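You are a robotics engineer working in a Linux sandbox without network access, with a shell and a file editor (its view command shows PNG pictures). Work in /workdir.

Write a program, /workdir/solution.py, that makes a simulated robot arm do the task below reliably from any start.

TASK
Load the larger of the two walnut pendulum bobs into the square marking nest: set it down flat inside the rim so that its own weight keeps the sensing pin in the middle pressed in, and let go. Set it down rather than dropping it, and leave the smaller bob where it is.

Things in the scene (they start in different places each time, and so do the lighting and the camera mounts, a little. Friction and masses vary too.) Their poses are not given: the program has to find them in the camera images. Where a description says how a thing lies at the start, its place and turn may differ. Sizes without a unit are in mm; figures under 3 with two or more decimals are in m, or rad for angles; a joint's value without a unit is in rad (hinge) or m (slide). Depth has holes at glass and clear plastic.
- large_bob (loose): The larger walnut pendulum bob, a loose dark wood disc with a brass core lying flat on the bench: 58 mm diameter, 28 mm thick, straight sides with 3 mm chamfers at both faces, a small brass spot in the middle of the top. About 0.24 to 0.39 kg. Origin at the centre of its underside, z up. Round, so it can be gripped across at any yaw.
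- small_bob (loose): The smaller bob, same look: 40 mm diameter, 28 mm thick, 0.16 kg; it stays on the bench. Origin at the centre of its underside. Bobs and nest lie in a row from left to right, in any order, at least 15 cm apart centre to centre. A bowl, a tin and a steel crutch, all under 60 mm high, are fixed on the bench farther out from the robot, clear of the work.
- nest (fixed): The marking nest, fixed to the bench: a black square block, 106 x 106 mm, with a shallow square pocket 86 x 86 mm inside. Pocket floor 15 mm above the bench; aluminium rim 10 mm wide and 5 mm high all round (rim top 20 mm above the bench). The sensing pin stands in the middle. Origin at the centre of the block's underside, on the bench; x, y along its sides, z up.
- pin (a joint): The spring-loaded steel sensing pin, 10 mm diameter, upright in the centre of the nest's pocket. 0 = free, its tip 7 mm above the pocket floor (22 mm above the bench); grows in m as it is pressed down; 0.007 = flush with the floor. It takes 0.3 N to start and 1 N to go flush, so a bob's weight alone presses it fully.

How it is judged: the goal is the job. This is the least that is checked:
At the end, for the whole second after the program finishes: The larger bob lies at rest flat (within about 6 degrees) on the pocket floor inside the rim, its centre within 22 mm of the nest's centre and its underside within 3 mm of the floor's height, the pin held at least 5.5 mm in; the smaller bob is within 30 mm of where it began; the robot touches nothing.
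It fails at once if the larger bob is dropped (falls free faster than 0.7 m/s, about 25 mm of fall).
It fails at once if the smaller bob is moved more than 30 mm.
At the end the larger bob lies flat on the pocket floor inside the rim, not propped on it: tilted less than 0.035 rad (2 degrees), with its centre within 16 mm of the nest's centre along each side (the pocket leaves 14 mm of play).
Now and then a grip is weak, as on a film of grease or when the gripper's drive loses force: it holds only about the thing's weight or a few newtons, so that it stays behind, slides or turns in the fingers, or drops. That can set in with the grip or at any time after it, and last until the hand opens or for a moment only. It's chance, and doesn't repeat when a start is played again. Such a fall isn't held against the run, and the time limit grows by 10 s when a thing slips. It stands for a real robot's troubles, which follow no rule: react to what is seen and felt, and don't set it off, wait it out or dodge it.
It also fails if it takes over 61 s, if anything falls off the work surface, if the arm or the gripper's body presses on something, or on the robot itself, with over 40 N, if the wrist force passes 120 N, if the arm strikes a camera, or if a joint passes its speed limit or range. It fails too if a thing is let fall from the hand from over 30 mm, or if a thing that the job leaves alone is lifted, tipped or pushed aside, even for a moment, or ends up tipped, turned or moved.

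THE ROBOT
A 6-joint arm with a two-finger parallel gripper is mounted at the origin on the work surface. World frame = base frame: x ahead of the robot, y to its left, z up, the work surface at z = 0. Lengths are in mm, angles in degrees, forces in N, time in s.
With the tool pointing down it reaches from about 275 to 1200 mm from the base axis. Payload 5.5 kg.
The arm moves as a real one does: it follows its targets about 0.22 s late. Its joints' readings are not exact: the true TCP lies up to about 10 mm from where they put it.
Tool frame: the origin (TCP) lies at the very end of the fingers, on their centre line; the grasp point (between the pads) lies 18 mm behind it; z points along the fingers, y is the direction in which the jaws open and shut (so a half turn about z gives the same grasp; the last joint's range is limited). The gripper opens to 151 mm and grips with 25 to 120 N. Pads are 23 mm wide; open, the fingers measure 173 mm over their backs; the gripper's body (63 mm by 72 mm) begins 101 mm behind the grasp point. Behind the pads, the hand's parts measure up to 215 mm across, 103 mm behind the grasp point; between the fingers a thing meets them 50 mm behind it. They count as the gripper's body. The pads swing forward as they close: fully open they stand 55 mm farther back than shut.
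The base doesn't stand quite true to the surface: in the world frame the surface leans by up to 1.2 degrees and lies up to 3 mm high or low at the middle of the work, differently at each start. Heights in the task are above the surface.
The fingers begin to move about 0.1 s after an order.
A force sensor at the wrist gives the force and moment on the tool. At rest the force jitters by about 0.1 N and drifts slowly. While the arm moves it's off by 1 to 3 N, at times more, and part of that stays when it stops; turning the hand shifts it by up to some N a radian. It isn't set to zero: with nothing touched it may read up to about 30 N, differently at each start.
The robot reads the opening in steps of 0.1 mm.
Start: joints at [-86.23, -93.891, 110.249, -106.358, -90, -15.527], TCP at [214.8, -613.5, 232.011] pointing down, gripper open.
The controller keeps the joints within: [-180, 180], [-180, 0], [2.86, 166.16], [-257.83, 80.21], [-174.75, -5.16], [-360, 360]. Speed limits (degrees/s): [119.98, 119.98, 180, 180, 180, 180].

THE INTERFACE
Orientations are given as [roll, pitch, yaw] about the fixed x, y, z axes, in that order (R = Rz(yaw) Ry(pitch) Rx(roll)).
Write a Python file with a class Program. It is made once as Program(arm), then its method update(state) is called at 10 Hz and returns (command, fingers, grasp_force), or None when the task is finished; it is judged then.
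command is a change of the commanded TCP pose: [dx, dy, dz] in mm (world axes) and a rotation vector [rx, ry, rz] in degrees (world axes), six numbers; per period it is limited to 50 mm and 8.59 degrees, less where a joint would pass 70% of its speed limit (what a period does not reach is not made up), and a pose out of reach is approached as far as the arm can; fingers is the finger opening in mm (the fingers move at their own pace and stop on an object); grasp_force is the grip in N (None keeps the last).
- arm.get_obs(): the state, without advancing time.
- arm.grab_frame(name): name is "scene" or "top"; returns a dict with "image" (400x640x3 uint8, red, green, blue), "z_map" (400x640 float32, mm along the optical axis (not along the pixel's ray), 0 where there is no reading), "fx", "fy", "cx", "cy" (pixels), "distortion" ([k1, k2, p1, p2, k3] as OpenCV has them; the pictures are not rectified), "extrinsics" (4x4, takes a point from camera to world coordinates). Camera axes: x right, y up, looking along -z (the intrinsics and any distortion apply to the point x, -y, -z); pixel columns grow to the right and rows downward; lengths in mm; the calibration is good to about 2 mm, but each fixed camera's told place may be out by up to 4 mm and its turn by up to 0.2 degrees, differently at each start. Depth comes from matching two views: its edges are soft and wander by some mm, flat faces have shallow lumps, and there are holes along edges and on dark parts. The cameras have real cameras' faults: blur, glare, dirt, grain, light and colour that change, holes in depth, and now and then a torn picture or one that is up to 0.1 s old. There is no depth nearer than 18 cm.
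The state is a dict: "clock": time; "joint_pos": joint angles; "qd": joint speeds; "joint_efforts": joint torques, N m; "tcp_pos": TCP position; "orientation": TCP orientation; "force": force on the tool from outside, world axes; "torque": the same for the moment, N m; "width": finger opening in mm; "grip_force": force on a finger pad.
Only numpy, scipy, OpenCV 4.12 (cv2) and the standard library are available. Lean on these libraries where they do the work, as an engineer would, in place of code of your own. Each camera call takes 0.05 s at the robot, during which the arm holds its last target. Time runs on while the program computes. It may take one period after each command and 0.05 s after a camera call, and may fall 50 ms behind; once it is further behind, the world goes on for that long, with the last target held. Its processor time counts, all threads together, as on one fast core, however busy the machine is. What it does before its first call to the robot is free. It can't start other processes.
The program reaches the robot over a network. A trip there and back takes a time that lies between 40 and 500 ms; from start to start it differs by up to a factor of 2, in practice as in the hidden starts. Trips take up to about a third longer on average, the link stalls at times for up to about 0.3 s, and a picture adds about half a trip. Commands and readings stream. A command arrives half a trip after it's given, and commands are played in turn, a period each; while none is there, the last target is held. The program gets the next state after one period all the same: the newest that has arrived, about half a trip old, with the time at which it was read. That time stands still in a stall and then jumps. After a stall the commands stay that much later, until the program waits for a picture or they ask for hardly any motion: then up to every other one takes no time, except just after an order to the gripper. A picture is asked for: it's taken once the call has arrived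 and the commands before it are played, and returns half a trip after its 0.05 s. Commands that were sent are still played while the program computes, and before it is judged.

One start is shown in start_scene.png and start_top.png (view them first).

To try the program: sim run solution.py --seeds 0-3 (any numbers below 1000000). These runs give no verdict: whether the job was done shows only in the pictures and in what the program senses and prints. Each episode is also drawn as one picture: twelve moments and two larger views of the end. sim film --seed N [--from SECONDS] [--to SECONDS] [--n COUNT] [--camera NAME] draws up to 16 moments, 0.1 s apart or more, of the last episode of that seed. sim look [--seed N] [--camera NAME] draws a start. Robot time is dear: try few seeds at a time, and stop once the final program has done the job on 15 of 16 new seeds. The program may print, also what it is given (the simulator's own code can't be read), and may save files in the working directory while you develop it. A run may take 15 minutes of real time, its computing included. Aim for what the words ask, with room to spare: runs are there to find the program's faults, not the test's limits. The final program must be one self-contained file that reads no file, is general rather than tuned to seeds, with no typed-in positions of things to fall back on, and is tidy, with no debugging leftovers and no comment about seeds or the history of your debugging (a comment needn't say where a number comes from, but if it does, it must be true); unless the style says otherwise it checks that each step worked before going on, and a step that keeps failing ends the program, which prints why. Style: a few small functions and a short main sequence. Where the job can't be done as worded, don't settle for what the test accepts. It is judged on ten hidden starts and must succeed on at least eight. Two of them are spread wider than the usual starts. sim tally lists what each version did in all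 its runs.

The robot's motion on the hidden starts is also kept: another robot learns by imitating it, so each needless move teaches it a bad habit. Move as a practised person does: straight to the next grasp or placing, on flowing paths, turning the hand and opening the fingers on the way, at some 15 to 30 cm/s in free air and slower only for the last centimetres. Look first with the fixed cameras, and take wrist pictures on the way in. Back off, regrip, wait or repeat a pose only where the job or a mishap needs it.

View /workdir/start_scene.png

View /workdir/start_top.png

```bash
cd /workdir; ls -la; sim --help; sim run --help; sim look --help; sim film --help
```

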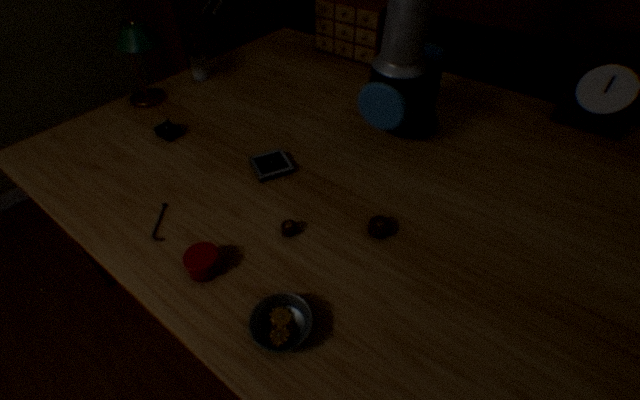

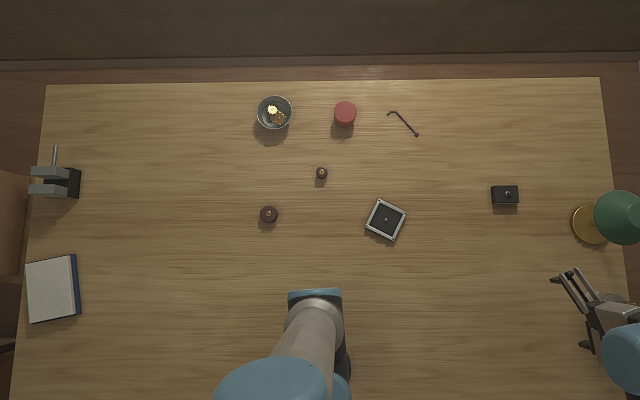

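```text
total 660
drwxr-xr-x  3 agent agent   4096 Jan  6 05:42 .
drwxr-xr-x 23 root  root    4096 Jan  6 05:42 ..
drwxr-xr-x  2 agent agent   4096 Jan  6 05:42 pics
-rw-r--r--  1 agent agent 367619 Jan  1  1970 start_scene.png
-rw-r--r--  1 agent agent 292032 Jan  1  1970 start_top.png
usage: sim [-h] {run,look,film,tally} ...

positional arguments:
  {run,look,film,tally}

options:
  -h, --help            show this help message and exit
usage: sim run [-h] [--seeds SEEDS] [--film] program

positional arguments:
  program

options:
  -h, --help     show this help message and exit
  --seeds SEEDS
  --film
usage: sim look [-h] [--seed SEED] [--camera CAMERA]

options:
  -h, --help       show this help message and exit
  --seed SEED
  --camera CAMERA
usage: sim film [-h] [--seed SEED] [--from START] [--to STOP] [--n N]
                [--camera CAMERA]

options:
  -h, --help       show this help message and exit
  --seed SEED
  --from START
  --to STOP
  --n N
  --camera CAMERA
```

```bash
cd /workdir; mkdir -p data; cat > probe.py <<'E'
import pickle, os, time, numpy as np
class Program:
    def __init__(s, arm):
        s.arm=arm
    def update(s, st):
        d={'st':st,'f':[]}
        for n in ['top','scene','top','scene','top']:
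            f=s.arm.grab_frame(n); d['f'].append((n,f)); print(n, s.arm.get_obs()['clock'])
        k=len(os.listdir('data'))
        pickle.dump(d,open(f'data/{k}_{os.getpid()}.pkl','wb'))
        print(k,st)
        for n,f in d['f'][:2]: print({k:v for k,v in f.items() if k not in('image','z_map')})
        return None
E
sim run probe.py --seeds 0-5; ls data pics; nproc; python3 -c "import matplotlib"
```

```text
seed 0: ran (2.61 s)
  peaks (forces smoothed over 0.04 s; joint_speed as a share of its limit): {'wrist_N': 0.04, 'joint_speed': 0.0}
  printed:
    top 0.1833
    scene 0.4583
    top 0.7083
    scene 0.975
    top 1.2333
    0 {'clock': 0.0, 'joint_pos': array([ -86.23046712,  -93.89075608,  110.24913512, -106.35804096,
            -90.00021543,  -15.52798109]), 'qd': array([ 0.031869  , -0.02216808, -0.06455684, -0.00665154, -0.06603362,
           -0.00160161]), 'joint_efforts': array([-3.33179827e-01, -3.99535943e+01, -4.71720837e+01, -4.58630644e+00,
           -1.33908687e-02,  2.27955364e-02]), 'tcp_pos': array([ 214.79632047, -613.49401713,  232.00545565]), 'orientation': array([ 1.79999883e+02,  3.83407942e-04, -7.07024860e+01]), 'force': array([  9.44622516,  18.363296  , -30.77176601]), 'torque': array([ 0.59761238, -0.02795472,  0.16737702]), 'grip_force': 0.0, 'width': 150.784}
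    {'fx': 344.30555555555554, 'fy': 344.30555555555554, 'cx': 319.5, 'cy': 199.5, 'distortion': array([-0.,  0.,  0.,  0.,  0.]), 'extrinsics': array([[-5.88739947e-03,  9.85737502e-01, -1.68187144e-01,
             3.48148515e+02],
           [-9.99940938e-01, -7.33982701e-03, -8.01542234e-03,
            -3.19600046e+01],
           [-9.13556693e-03,  1.68130021e-01,  9.85722495e-01,
             1.17056033e+03],
           [ 0.00000000e+00,  0.00000000e+00,  0.00000000e+00,
             1.00000000e+00]])}
    {'fx': 358.1666666666667, 'fy': 358.00000000000006, 'cx': 320.3333333333333, 'cy': 199.83333333333334, 'distortion': array([-0.028 ,  0.0185,  0.    ,  0.    ,  0.    ]), 'extrinsics': array([[-6.45892892e-01, -5.33457830e-01,  5.46118226e-01,
             1.05797553e+03],
           [ 7.63270938e-01, -4.65747045e-01,  4.47769098e-01,
             4.27819092e+02],
           [ 1.54870185e-02,  7.06047048e-01,  7.07995563e-01,
             7.24462929e+02],
           [ 0.00000000e+00,  0.00000000e+00,  0.00000000e+00,
             1.00000000e+00]])}
seed 1: ran (2.63 s)
  peaks (forces smoothed over 0.04 s; joint_speed as a share of its limit): {'wrist_N': 0.04, 'joint_speed': 0.0}
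  printed:
    top 0.1917
    scene 0.4417
    top 0.7
    scene 0.9583
    top 1.2583
    3 {'clock': 0.0, 'joint_pos': array([ -86.23007681,  -93.89040571,  110.24860344, -106.35842223,
            -90.0001078 ,  -15.52696996]), 'qd': array([-0.00499201,  0.01211429, -0.05078778, -0.0061269 ,  0.03887741,
            0.07004768]), 'joint_efforts': array([  0.75613396, -40.941231  , -46.9604735 ,  -4.54279249,
             0.10299547,   0.0532986 ]), 'tcp_pos': array([ 214.8017865 , -613.50066083,  232.00862189]), 'orientation': array([ 1.79999836e+02, -1.87445299e-04, -7.07031068e+01]), 'force': array([  2.79196768, -17.35821344,  -7.9309214 ]), 'torque': array([ 0.04535829, -0.00466296,  0.03469113]), 'grip_force': 0.0, 'width': 150.784}
    {'fx': 344.30555555555554, 'fy': 344.30555555555554, 'cx': 319.5, 'cy': 199.5, 'distortion': array([-0.,  0.,  0.,  0.,  0.]), 'extrinsics': array([[-1.99855641e-02,  9.86842347e-01, -1.60445503e-01,
             3.52463870e+02],
           [-9.99799119e-01, -1.99698592e-02,  1.71052897e-03,
            -7.80401497e+00],
           [-1.51605169e-03,  1.60447459e-01,  9.87043218e-01,
             1.19366337e+03],
           [ 0.00000000e+00,  0.00000000e+00,  0.00000000e+00,
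             1.00000000e+00]])}
    {'fx': 358.1666666666667, 'fy': 358.00000000000006, 'cx': 320.3333333333333, 'cy': 199.83333333333334, 'distortion': array([-0.028 ,  0.0185,  0.    ,  0.    ,  0.    ]), 'extrinsics': array([[-6.15852452e-01, -5.33075438e-01,  5.80134756e-01,
             1.07083031e+03],
           [ 7.87711069e-01, -4.31001704e-01,  4.40169062e-01,
             4.14598653e+02],
           [ 1.53957525e-02,  7.28057764e-01,  6.85342879e-01,
             6.71177103e+02],
           [ 0.00000000e+00,  0.00000000e+00,  0.00000000e+00,
             1.00000000e+00]])}
seed 2: ran (3.18 s)
  peaks (forces smoothed over 0.04 s; joint_speed as a share of its limit): {'wrist_N': 0.04, 'joint_speed': 0.0}
  printed:
    top 0.2583
    scene 0.6167
    top 0.975
    scene 1.4083
    top 1.775
    2 {'clock': 0.0, 'joint_pos': array([ -86.22956496,  -93.89039386,  110.24885301, -106.35807623,
            -90.00051878,  -15.52666292]), 'qd': array([-0.02702627, -0.03248279,  0.03554649,  0.01163189, -0.00193042,
           -0.04389192]), 'joint_efforts': array([-5.84623155e-01, -3.98719514e+01, -4.72128286e+01, -4.59546702e+00,
           -2.11341359e-02, -4.09935377e-02]), 'tcp_pos': array([ 214.80408729, -613.49409563,  232.00485858]), 'orientation': array([ 1.79999603e+02,  5.07819524e-04, -7.07029020e+01]), 'force': array([ -0.70441336,  -6.73628516, -26.36809714]), 'torque': array([ 0.15242107, -0.39696485,  0.09818074]), 'grip_force': 0.0, 'width': 150.784}
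    {'fx': 344.30555555555554, 'fy': 344.30555555555554, 'cx': 319.5, 'cy': 199.5, 'distortion': array([-0.,  0.,  0.,  0.,  0.]), 'extrinsics': array([[ 1.46705655e-02,  9.84472897e-01, -1.74922523e-01,
             3.38190128e+02],
           [-9.99791136e-01,  1.69323343e-02,  1.14446263e-02,
            -7.75525521e+00],
           [ 1.42287710e-02,  1.74718088e-01,  9.84515684e-01,
             1.19258513e+03],
           [ 0.00000000e+00,  0.00000000e+00,  0.00000000e+00,
             1.00000000e+00]])}
    {'fx': 358.1666666666667, 'fy': 358.00000000000006, 'cx': 320.3333333333333, 'cy': 199.83333333333334, 'distortion': array([-0.028 ,  0.0185,  0.    ,  0.    ,  0.    ]), 'extrinsics': array([[-6.40511398e-01, -5.41326952e-01,  5.44711189e-01,
             1.07517121e+03],
           [ 7.67882471e-01, -4.42144770e-01,  4.63534803e-01,
             4.30570866e+02],
           [-1.00826785e-02,  7.15173498e-01,  6.98874242e-01,
             7.12297071e+02],
           [ 0.00000000e+00,  0.00000000e+00,  0.00000000e+00,
             1.00000000e+00]])}
seed 3: ran (3.03 s)
  peaks (forces smoothed over 0.04 s; joint_speed as a share of its limit): {'wrist_N': 0.03, 'joint_speed': 0.0}
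  printed:
    top 0.2583
    scene 0.5917
    top 0.9083
    scene 1.2917
    top 1.6083
    1 {'clock': 0.0, 'joint_pos': array([ -86.22993973,  -93.89046384,  110.24847017, -106.35811723,
            -89.99958533,  -15.52717397]), 'qd': array([-0.03048648,  0.03972313, -0.02597299,  0.0272056 , -0.05589012,
           -0.0301078 ]), 'joint_efforts': array([-9.62216697e-01, -4.07153465e+01, -4.70708399e+01, -4.50134277e+00,
           -4.34667766e-02, -8.09563873e-03]), 'tcp_pos': array([ 214.80683426, -613.49903326,  232.01017206]), 'orientation': array([-1.79999630e+02, -2.17859506e-04, -7.07027658e+01]), 'force': array([ 8.62256541, -0.1154344 ,  0.64748883]), 'torque': array([-0.01121939, -0.11094687,  0.07276633]), 'grip_force': 0.0, 'width': 150.784}
    {'fx': 344.30555555555554, 'fy': 344.30555555555554, 'cx': 319.5, 'cy': 199.5, 'distortion': array([-0.,  0.,  0.,  0.,  0.]), 'extrinsics': array([[ 2.33317623e-02,  9.86529297e-01, -1.61912242e-01,
             3.31990489e+02],
           [-9.99639712e-01,  2.08720752e-02, -1.68760707e-02,
            -1.49843551e+01],
           [-1.32692937e-02,  1.62247656e-01,  9.86660845e-01,
             1.18890180e+03],
           [ 0.00000000e+00,  0.00000000e+00,  0.00000000e+00,
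             1.00000000e+00]])}
    {'fx': 358.1666666666667, 'fy': 358.00000000000006, 'cx': 320.3333333333333, 'cy': 199.83333333333334, 'distortion': array([-0.028 ,  0.0185,  0.    ,  0.    ,  0.    ]), 'extrinsics': array([[-6.34517865e-01, -5.55335363e-01,  5.37577634e-01,
             1.06212590e+03],
           [ 7.72785400e-01, -4.43431705e-01,  4.54060622e-01,
             4.20417441e+02],
           [-1.37769537e-02,  7.03541724e-01,  7.10520400e-01,
             7.16703030e+02],
           [ 0.00000000e+00,  0.00000000e+00,  0.00000000e+00,
             1.00000000e+00]])}
seed 4: ran (3.17 s)
  peaks (forces smoothed over 0.04 s; joint_speed as a share of its limit): {'wrist_N': 0.03, 'joint_speed': 0.0}
  printed:
    top 0.2583
    scene 0.5833
    top 0.95
    scene 1.35
    top 1.7
    5 {'clock': 0.0, 'joint_pos': array([ -86.22998542,  -93.89038931,  110.24874071, -106.35782187,
            -90.00002436,  -15.5271868 ]), 'qd': array([-0.01166423,  0.01276074, -0.01847603, -0.02161435, -0.07777512,
            0.0135754 ]), 'joint_efforts': array([ 6.37292112e-01, -4.12639543e+01, -4.69631418e+01, -4.52084309e+00,
           -2.05065550e-02, -3.10842074e-02]), 'tcp_pos': array([ 214.80298325, -613.49477465,  232.00558523]), 'orientation': array([-1.79999882e+02,  5.16719445e-04, -7.07027986e+01]), 'force': array([-21.36803078,  -1.71370928,  -6.50573946]), 'torque': array([-0.09628589,  0.58486829,  0.17144127]), 'grip_force': 0.0, 'width': 150.784}
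    {'fx': 344.30555555555554, 'fy': 344.30555555555554, 'cx': 319.5, 'cy': 199.5, 'distortion': array([-0.,  0.,  0.,  0.,  0.]), 'extrinsics': array([[ 1.30137834e-02,  9.85894653e-01, -1.66860343e-01,
             3.47438465e+02],
           [-9.99866711e-01,  1.11853178e-02, -1.18932021e-02,
            -1.76967634e+01],
           [-9.85905841e-03,  1.66992878e-01,  9.85908808e-01,
             1.20018238e+03],
           [ 0.00000000e+00,  0.00000000e+00,  0.00000000e+00,
             1.00000000e+00]])}
    {'fx': 358.1666666666667, 'fy': 358.00000000000006, 'cx': 320.3333333333333, 'cy': 199.83333333333334, 'distortion': array([-0.028 ,  0.0185,  0.    ,  0.    ,  0.    ]), 'extrinsics': array([[-6.17945708e-01, -5.30236490e-01,  5.80510436e-01,
             1.08227381e+03],
           [ 7.86219625e-01, -4.15488196e-01,  4.57414757e-01,
             4.52677097e+02],
           [-1.34276124e-03,  7.39066183e-01,  6.73631482e-01,
             6.98808392e+02],
           [ 0.00000000e+00,  0.00000000e+00,  0.00000000e+00,
             1.00000000e+00]])}
seed 5: ran (3.21 s)
  peaks (forces smoothed over 0.04 s; joint_speed as a share of its limit): {'wrist_N': 0.04, 'joint_speed': 0.0}
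  printed:
    top 0.425
    scene 0.7917
    top 1.1167
    scene 1.4417
    top 1.8
    4 {'clock': 0.0, 'joint_pos': array([ -86.22991145,  -93.89079595,  110.24863802, -106.35869629,
            -89.99995245,  -15.52768864]), 'qd': array([ 0.02482963,  0.07127764, -0.01375243, -0.07191914,  0.01842172,
           -0.00446945]), 'joint_efforts': array([-5.61118368e-01, -3.97233755e+01, -4.73391276e+01, -4.55751125e+00,
           -7.59109322e-02,  2.67537298e-02]), 'tcp_pos': array([ 214.80471934, -613.50119334,  232.01305845]), 'orientation': array([ 1.79999817e+02, -8.35764011e-04, -7.07022228e+01]), 'force': array([  4.28850202, -21.63033702,  -4.19815964]), 'torque': array([-1.46962001, -0.16543109, -0.65480327]), 'grip_force': 0.0, 'width': 150.784}
    {'fx': 344.30555555555554, 'fy': 344.30555555555554, 'cx': 319.5, 'cy': 199.5, 'distortion': array([-0.,  0.,  0.,  0.,  0.]), 'extrinsics': array([[-1.47185537e-02,  9.86431415e-01, -1.63512777e-01,
             3.42064437e+02],
           [-9.99891554e-01, -1.46013711e-02,  1.91854373e-03,
            -1.69215069e+01],
           [-4.94998930e-04,  1.63523283e-01,  9.86539351e-01,
             1.18125020e+03],
           [ 0.00000000e+00,  0.00000000e+00,  0.00000000e+00,
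             1.00000000e+00]])}
    {'fx': 358.1666666666667, 'fy': 358.00000000000006, 'cx': 320.3333333333333, 'cy': 199.83333333333334, 'distortion': array([-0.028 ,  0.0185,  0.    ,  0.    ,  0.    ]), 'extrinsics': array([[-6.60942369e-01, -5.14258274e-01,  5.46528694e-01,
             1.06335620e+03],
           [ 7.49810721e-01, -4.82291431e-01,  4.52966730e-01,
             4.10241193e+02],
           [ 3.06442174e-02,  7.09177977e-01,  7.04363208e-01,
             7.10024076e+02],
           [ 0.00000000e+00,  0.00000000e+00,  0.00000000e+00,
             1.00000000e+00]])}
6 run
data:
0_864.pkl
1_869.pkl
2_867.pkl
3_868.pkl
4_1910.pkl
5_1907.pkl

pics:
4
Traceback (most recent call last):
  File "<string>", line 1, in <module>
    import matplotlib
ModuleNotFoundError: No module named 'matplotlib'
```

```bash
cd /workdir; cat > viz.py <<'E'
import pickle,glob,numpy as np,cv2
def cloud(f):
    K=np.array([[f['fx'],0,f['cx']],[0,f['fy'],f['cy']],[0,0,1]])
    u,v=np.meshgrid(np.arange(640.),np.arange(400.))
    n=cv2.undistortPoints(np.dstack([u,v]).reshape(-1,1,2),K,f['distortion']).reshape(400,640,2)
    z=f['z_map']; P=np.dstack([n[...,0]*z,-n[...,1]*z,-z]); T=f['extrinsics']
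    return P@T[:3,:3].T+T[:3,3]
if __name__=='__main__':
  for name,idx,crop in(('top',0,(slice(80,290),slice(200,470))),('scene',1,(slice(110,320),slice(190,460)))):
    rows=[]
    for p in sorted(glob.glob('data/*.pkl')):
        f=pickle.load(open(p,'rb'))['f'][idx][1]
        P=cloud(f); h=cv2.applyColorMap(np.clip((P[...,2]+15)*4,0,255).astype('u1'),cv2.COLORMAP_TURBO); h[f['z_map']==0]=0
        im=f['image'][...,::-1]; print(name,im.mean())
        im=np.clip(im*(100/np.median(im[crop])),0,255).astype('u1')
        rows.append(cv2.resize(np.hstack([im[crop],h[crop]]),None,fx=1.8,fy=1.8,interpolation=cv2.INTER_NEAREST))
    cv2.imwrite(f'pics/{name}.png',np.hstack([np.vstack(rows[:3]),np.vstack(rows[3:6])]))
E
python3 viz.py
```

View /workdir/pics/top.png

View /workdir/pics/scene.png

```text
top 111.0164140625
top 101.57545963541666
top 82.76331380208333
top 107.51571223958334
top 109.58995442708333
top 89.22469270833334
scene 44.22273697916667
scene 35.056494791666665
scene 27.444096354166668
scene 18.98576171875
scene 19.983286458333332
scene 18.384485677083333
```

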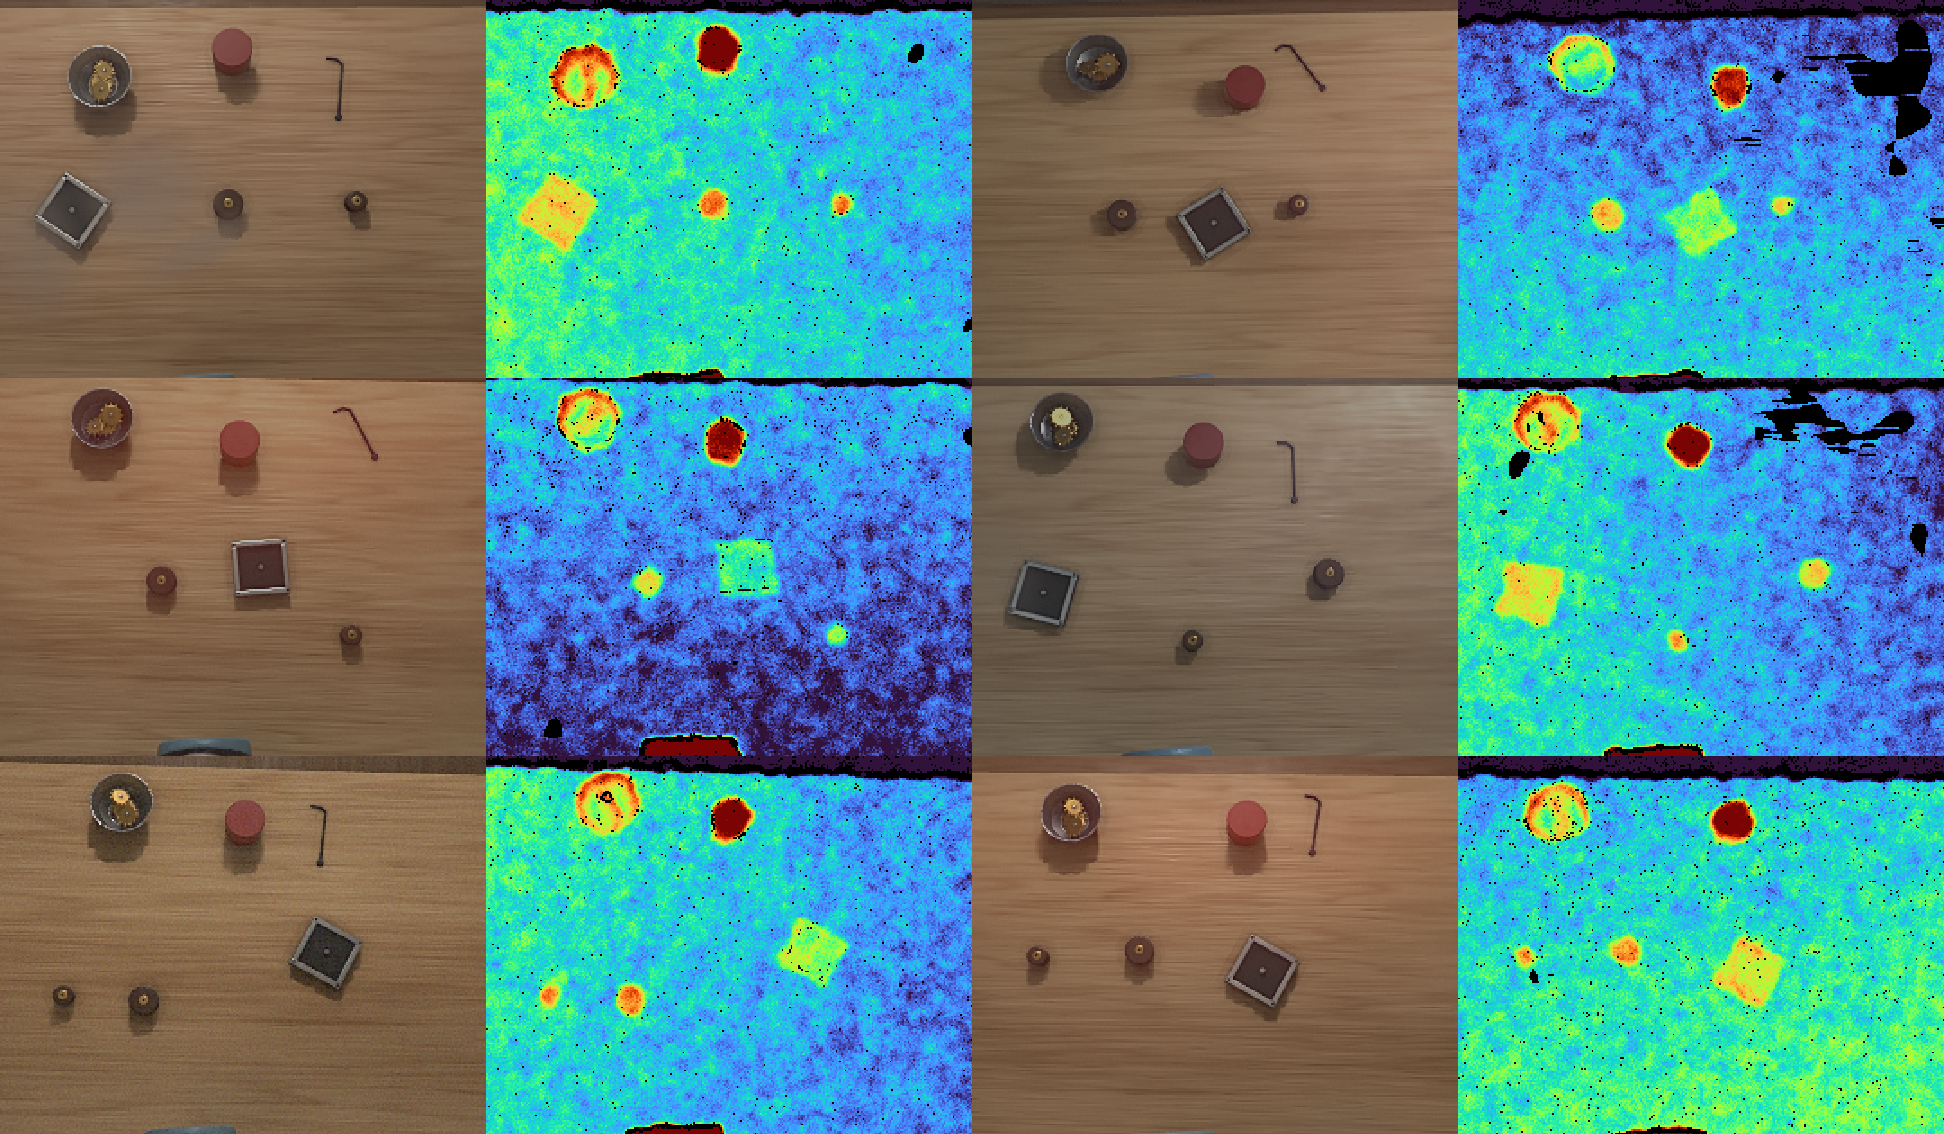

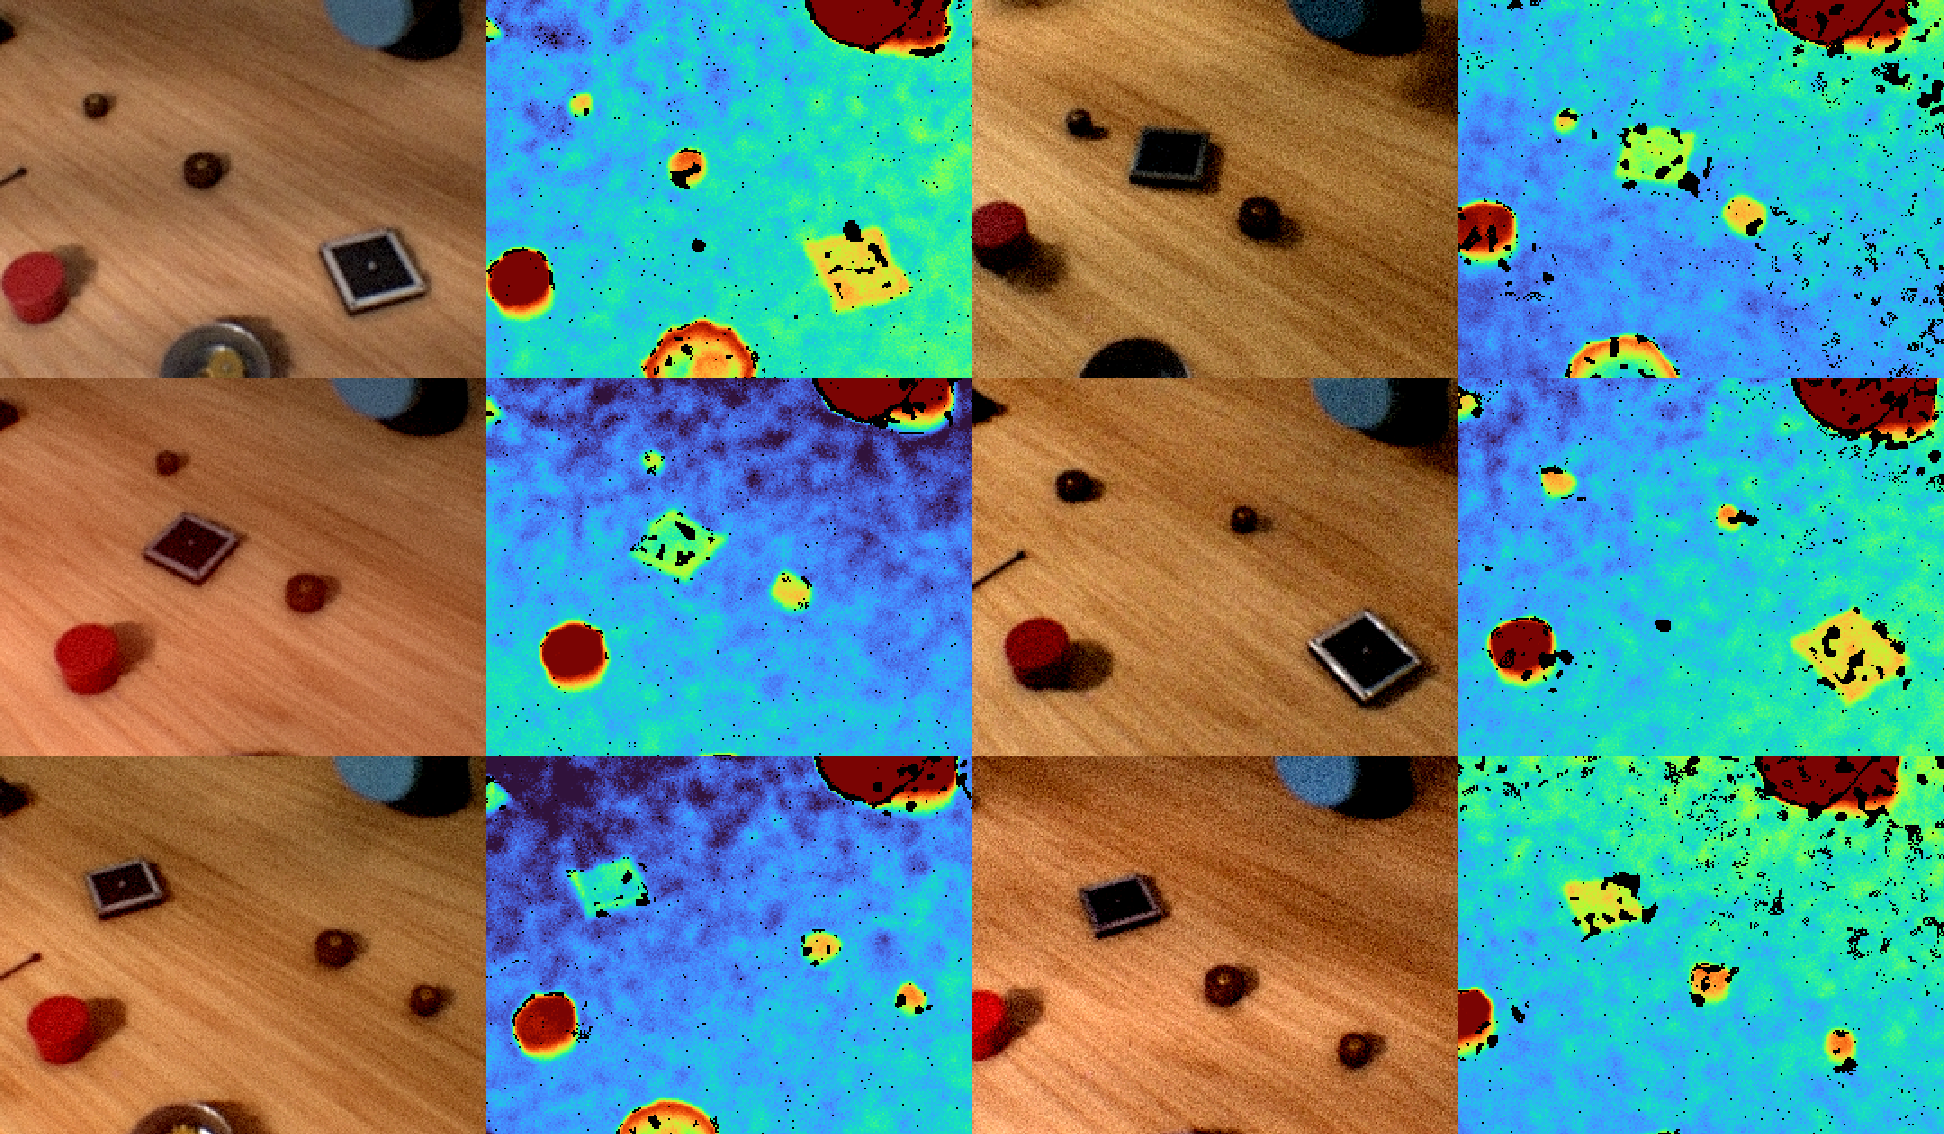

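```bash
cd /workdir; mkdir -p data2; cat > probe2.py <<'E'
import pickle, os, numpy as np, cv2
from scipy import ndimage
from scipy.spatial.transform import Rotation as Rot
def cloud(f):
    K=np.array([[f['fx'],0,f['cx']],[0,f['fy'],f['cy']],[0,0,1]])
    u,v=np.meshgrid(np.arange(640.),np.arange(400.))
    n=cv2.undistortPoints(np.dstack([u,v]).reshape(-1,1,2),K,f['distortion']).reshape(400,640,2)
    z=f['z_map']; P=np.dstack([n[...,0]*z,-n[...,1]*z,-z]); T=f['extrinsics']
    return P@T[:3,:3].T+T[:3,3]
def rough(f):
    P=cloud(f); m=(f['z_map']>0)&(P[...,0]>330)&(P[...,0]<760)&(abs(P[...,1])<400)
    Q=P[m]; k=abs(Q[:,2])<20
    for t in (10,6,5):
        A=np.c_[Q[:,:2],np.ones(len(Q))]; c=np.linalg.lstsq(A[k],Q[k,2],rcond=None)[0]; k=abs(A@c-Q[:,2])<t
    h=P[...,2]-P[...,:2]@c[:2]-c[2]
    l,n=ndimage.label(m&(h>12)); out=[]
    for i in range(1,n+1):
        s=l==i
        if s.sum()>40: out.append((s.sum(),np.median(h[s]),*P[s].mean(0)[:2]))
    print(np.round(out),c)
    out=[o for o in out if o[1]<34]
    return c,np.array(min(out,key=lambda o:abs(o[0]-240))[2:]),np.array(min(out,key=lambda o:abs(o[0]-1000))[2:])
class Program:
    def __init__(s, arm):
        s.arm=arm; s.g=None; s.log=[]; s.pics=[]
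    def update(s, st):
        s.st=st
        if s.g is None: s.p=st['tcp_pos'].copy(); s.yaw=st['orientation'][2]; s.w=151; s.g=s.main()
        s.log.append((st,s.p.copy(),s.w))
        r=next(s.g,None)
        if r is None: pickle.dump((s.log,s.pics),open(f'data2/{os.getpid()}.pkl','wb')); print(os.getpid())
        return r
    def move(s,p,yaw=None,v=250,wait=6):
        p=np.array(p,float); yaw=s.yaw if yaw is None else yaw
        n=int(max(3,15*np.linalg.norm(p-s.p)/v,abs(yaw-s.yaw)/5)); p0=s.p.copy(); y0=s.yaw
        for i in range(1,n+1):
            t=i/n; t=t*t*(3-2*t); q=p0+(p-p0)*t; y=y0+(yaw-y0)*t
            d=[*(q-s.p),0,0,y-s.yaw]; s.p=q; s.yaw=y
            yield d,s.w,60
        yield from s.wait(wait)
    def wait(s,n):
        for i in range(n): yield [0]*6,s.w,60
    def pic(s,tag):
        for n in('scene','top'):
            f=s.arm.grab_frame(n); s.pics.append((tag,n,f,s.arm.get_obs()))
        return f
    def main(s):
        c,b,nest=rough(s.pic('start')); z=c@[*b,1]
        s.w=100
        yield from s.move([*b,z+55],40); s.pic('hover40')
        yield from s.move([*b,z+8],v=100)
        s.w=40; yield from s.wait(15); print(s.st['width'],s.st['grip_force']); s.pic('grip40')
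        s.w=100; yield from s.wait(8)
        yield from s.move([*b,z+55],-50); s.pic('hover-50')
        yield from s.move([*b,z+8],v=100)
        s.w=40; yield from s.wait(15); print(s.st['width'],s.st['grip_force']); s.pic('grip-50')
        s.w=100; yield from s.wait(8)
        yield from s.move([*b,z+55],0);s.pic('hover0')
        s.w=58
        q=b+[-100,0]
        yield from s.move([*q,z+55],0); s.pic('side')
        yield from s.move([*q,z+12],0)
        f0=s.st['force'][2]
        while s.st['force'][2]-f0<6 and s.p[2]>z-25:
            s.p[2]-=.7; yield [0,0,-.7,0,0,0],s.w,60
        print('touch',s.st['tcp_pos'][2]-c@[*q,1],s.st['force'][2]-f0)
        yield from s.move([*q,z+55],0,wait=0)
        s.w=100
        yield from s.move([*nest,z+70],40); s.pic('nest')
        yield from s.move([400,-450,200],-20);s.pic('end')
E
sim run probe2.py --seeds 0-3
```

```text
seed 0: stopped at 24.97 s: the force at the wrist passed 120 N (24.97 s, 0.06 s of it while the program computed)
  peaks (forces smoothed over 0.04 s; joint_speed as a share of its limit): {'wrist_N': 121.94, 'joint_speed': 0.41}
  printed:
    [[ 798.   16.  557.  250.]
     [ 208.   24.  567.  -47.]
     [ 111.   25.  568. -284.]] [-1.41179481e-03  1.18750991e-02  6.59855694e+00]
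    55.18 60.17014552024193
    55.18 60.716372860988486
    touch -3.093785626009107 8.451535110106189
seed 1: ran (32.32 s, 0.06 s of it while the program computed)
  peaks (forces smoothed over 0.04 s; joint_speed as a share of its limit): {'wrist_N': 115.57, 'joint_speed': 0.42}
  printed:
    [[  42.   33.  756. -123.]
     [ 713.   16.  530.  -60.]
     [ 104.   22.  562. -220.]
     [ 235.   24.  547.  121.]] [-1.89522901e-02  1.47380422e-03  9.27019668e+00]
    55.056 62.21936102123436
    55.056 62.83613250723647
    touch -0.14083631094263827 22.762181971569728
    2459
seed 2: stopped at 27.02 s: the force at the wrist passed 120 N (27.02 s, 0.06 s of it while the program computed)
  peaks (forces smoothed over 0.04 s; joint_speed as a share of its limit): {'wrist_N': 120.07, 'joint_speed': 0.41}
  printed:
    [[ 761.   16.  589. -235.]
     [ 127.   24.  497.  268.]
     [ 228.   24.  489.  114.]] [ 0.00689254  0.01335737 -1.50891759]
    54.932 61.66366401666437
    54.932 61.94921213615089
    touch -2.3709888041513105 15.750852625351172
seed 3: ran (34.29 s, 0.06 s of it while the program computed)
  peaks (forces smoothed over 0.04 s; joint_speed as a share of its limit): {'wrist_N': 115.06, 'joint_speed': 0.41}
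  printed:
    [[ 756.   16.  578.  -80.]
     [ 241.   26.  545.  111.]
     [ 117.   23.  451. -253.]] [ 1.80447338e-02  3.97474596e-03 -1.65642285e+01]
    55.676 60.66490440556663
    55.676 60.58839591307333
    touch 4.472552173959254 12.125830430271884
    2462
seed 0 drawn, picture: /workdir/pics/film_10_0.png
seed 1 drawn, picture: /workdir/pics/film_10_1.png
seed 2 drawn, picture: /workdir/pics/film_10_2.png
seed 3 drawn, picture: /workdir/pics/film_10_3.png
4 run
```

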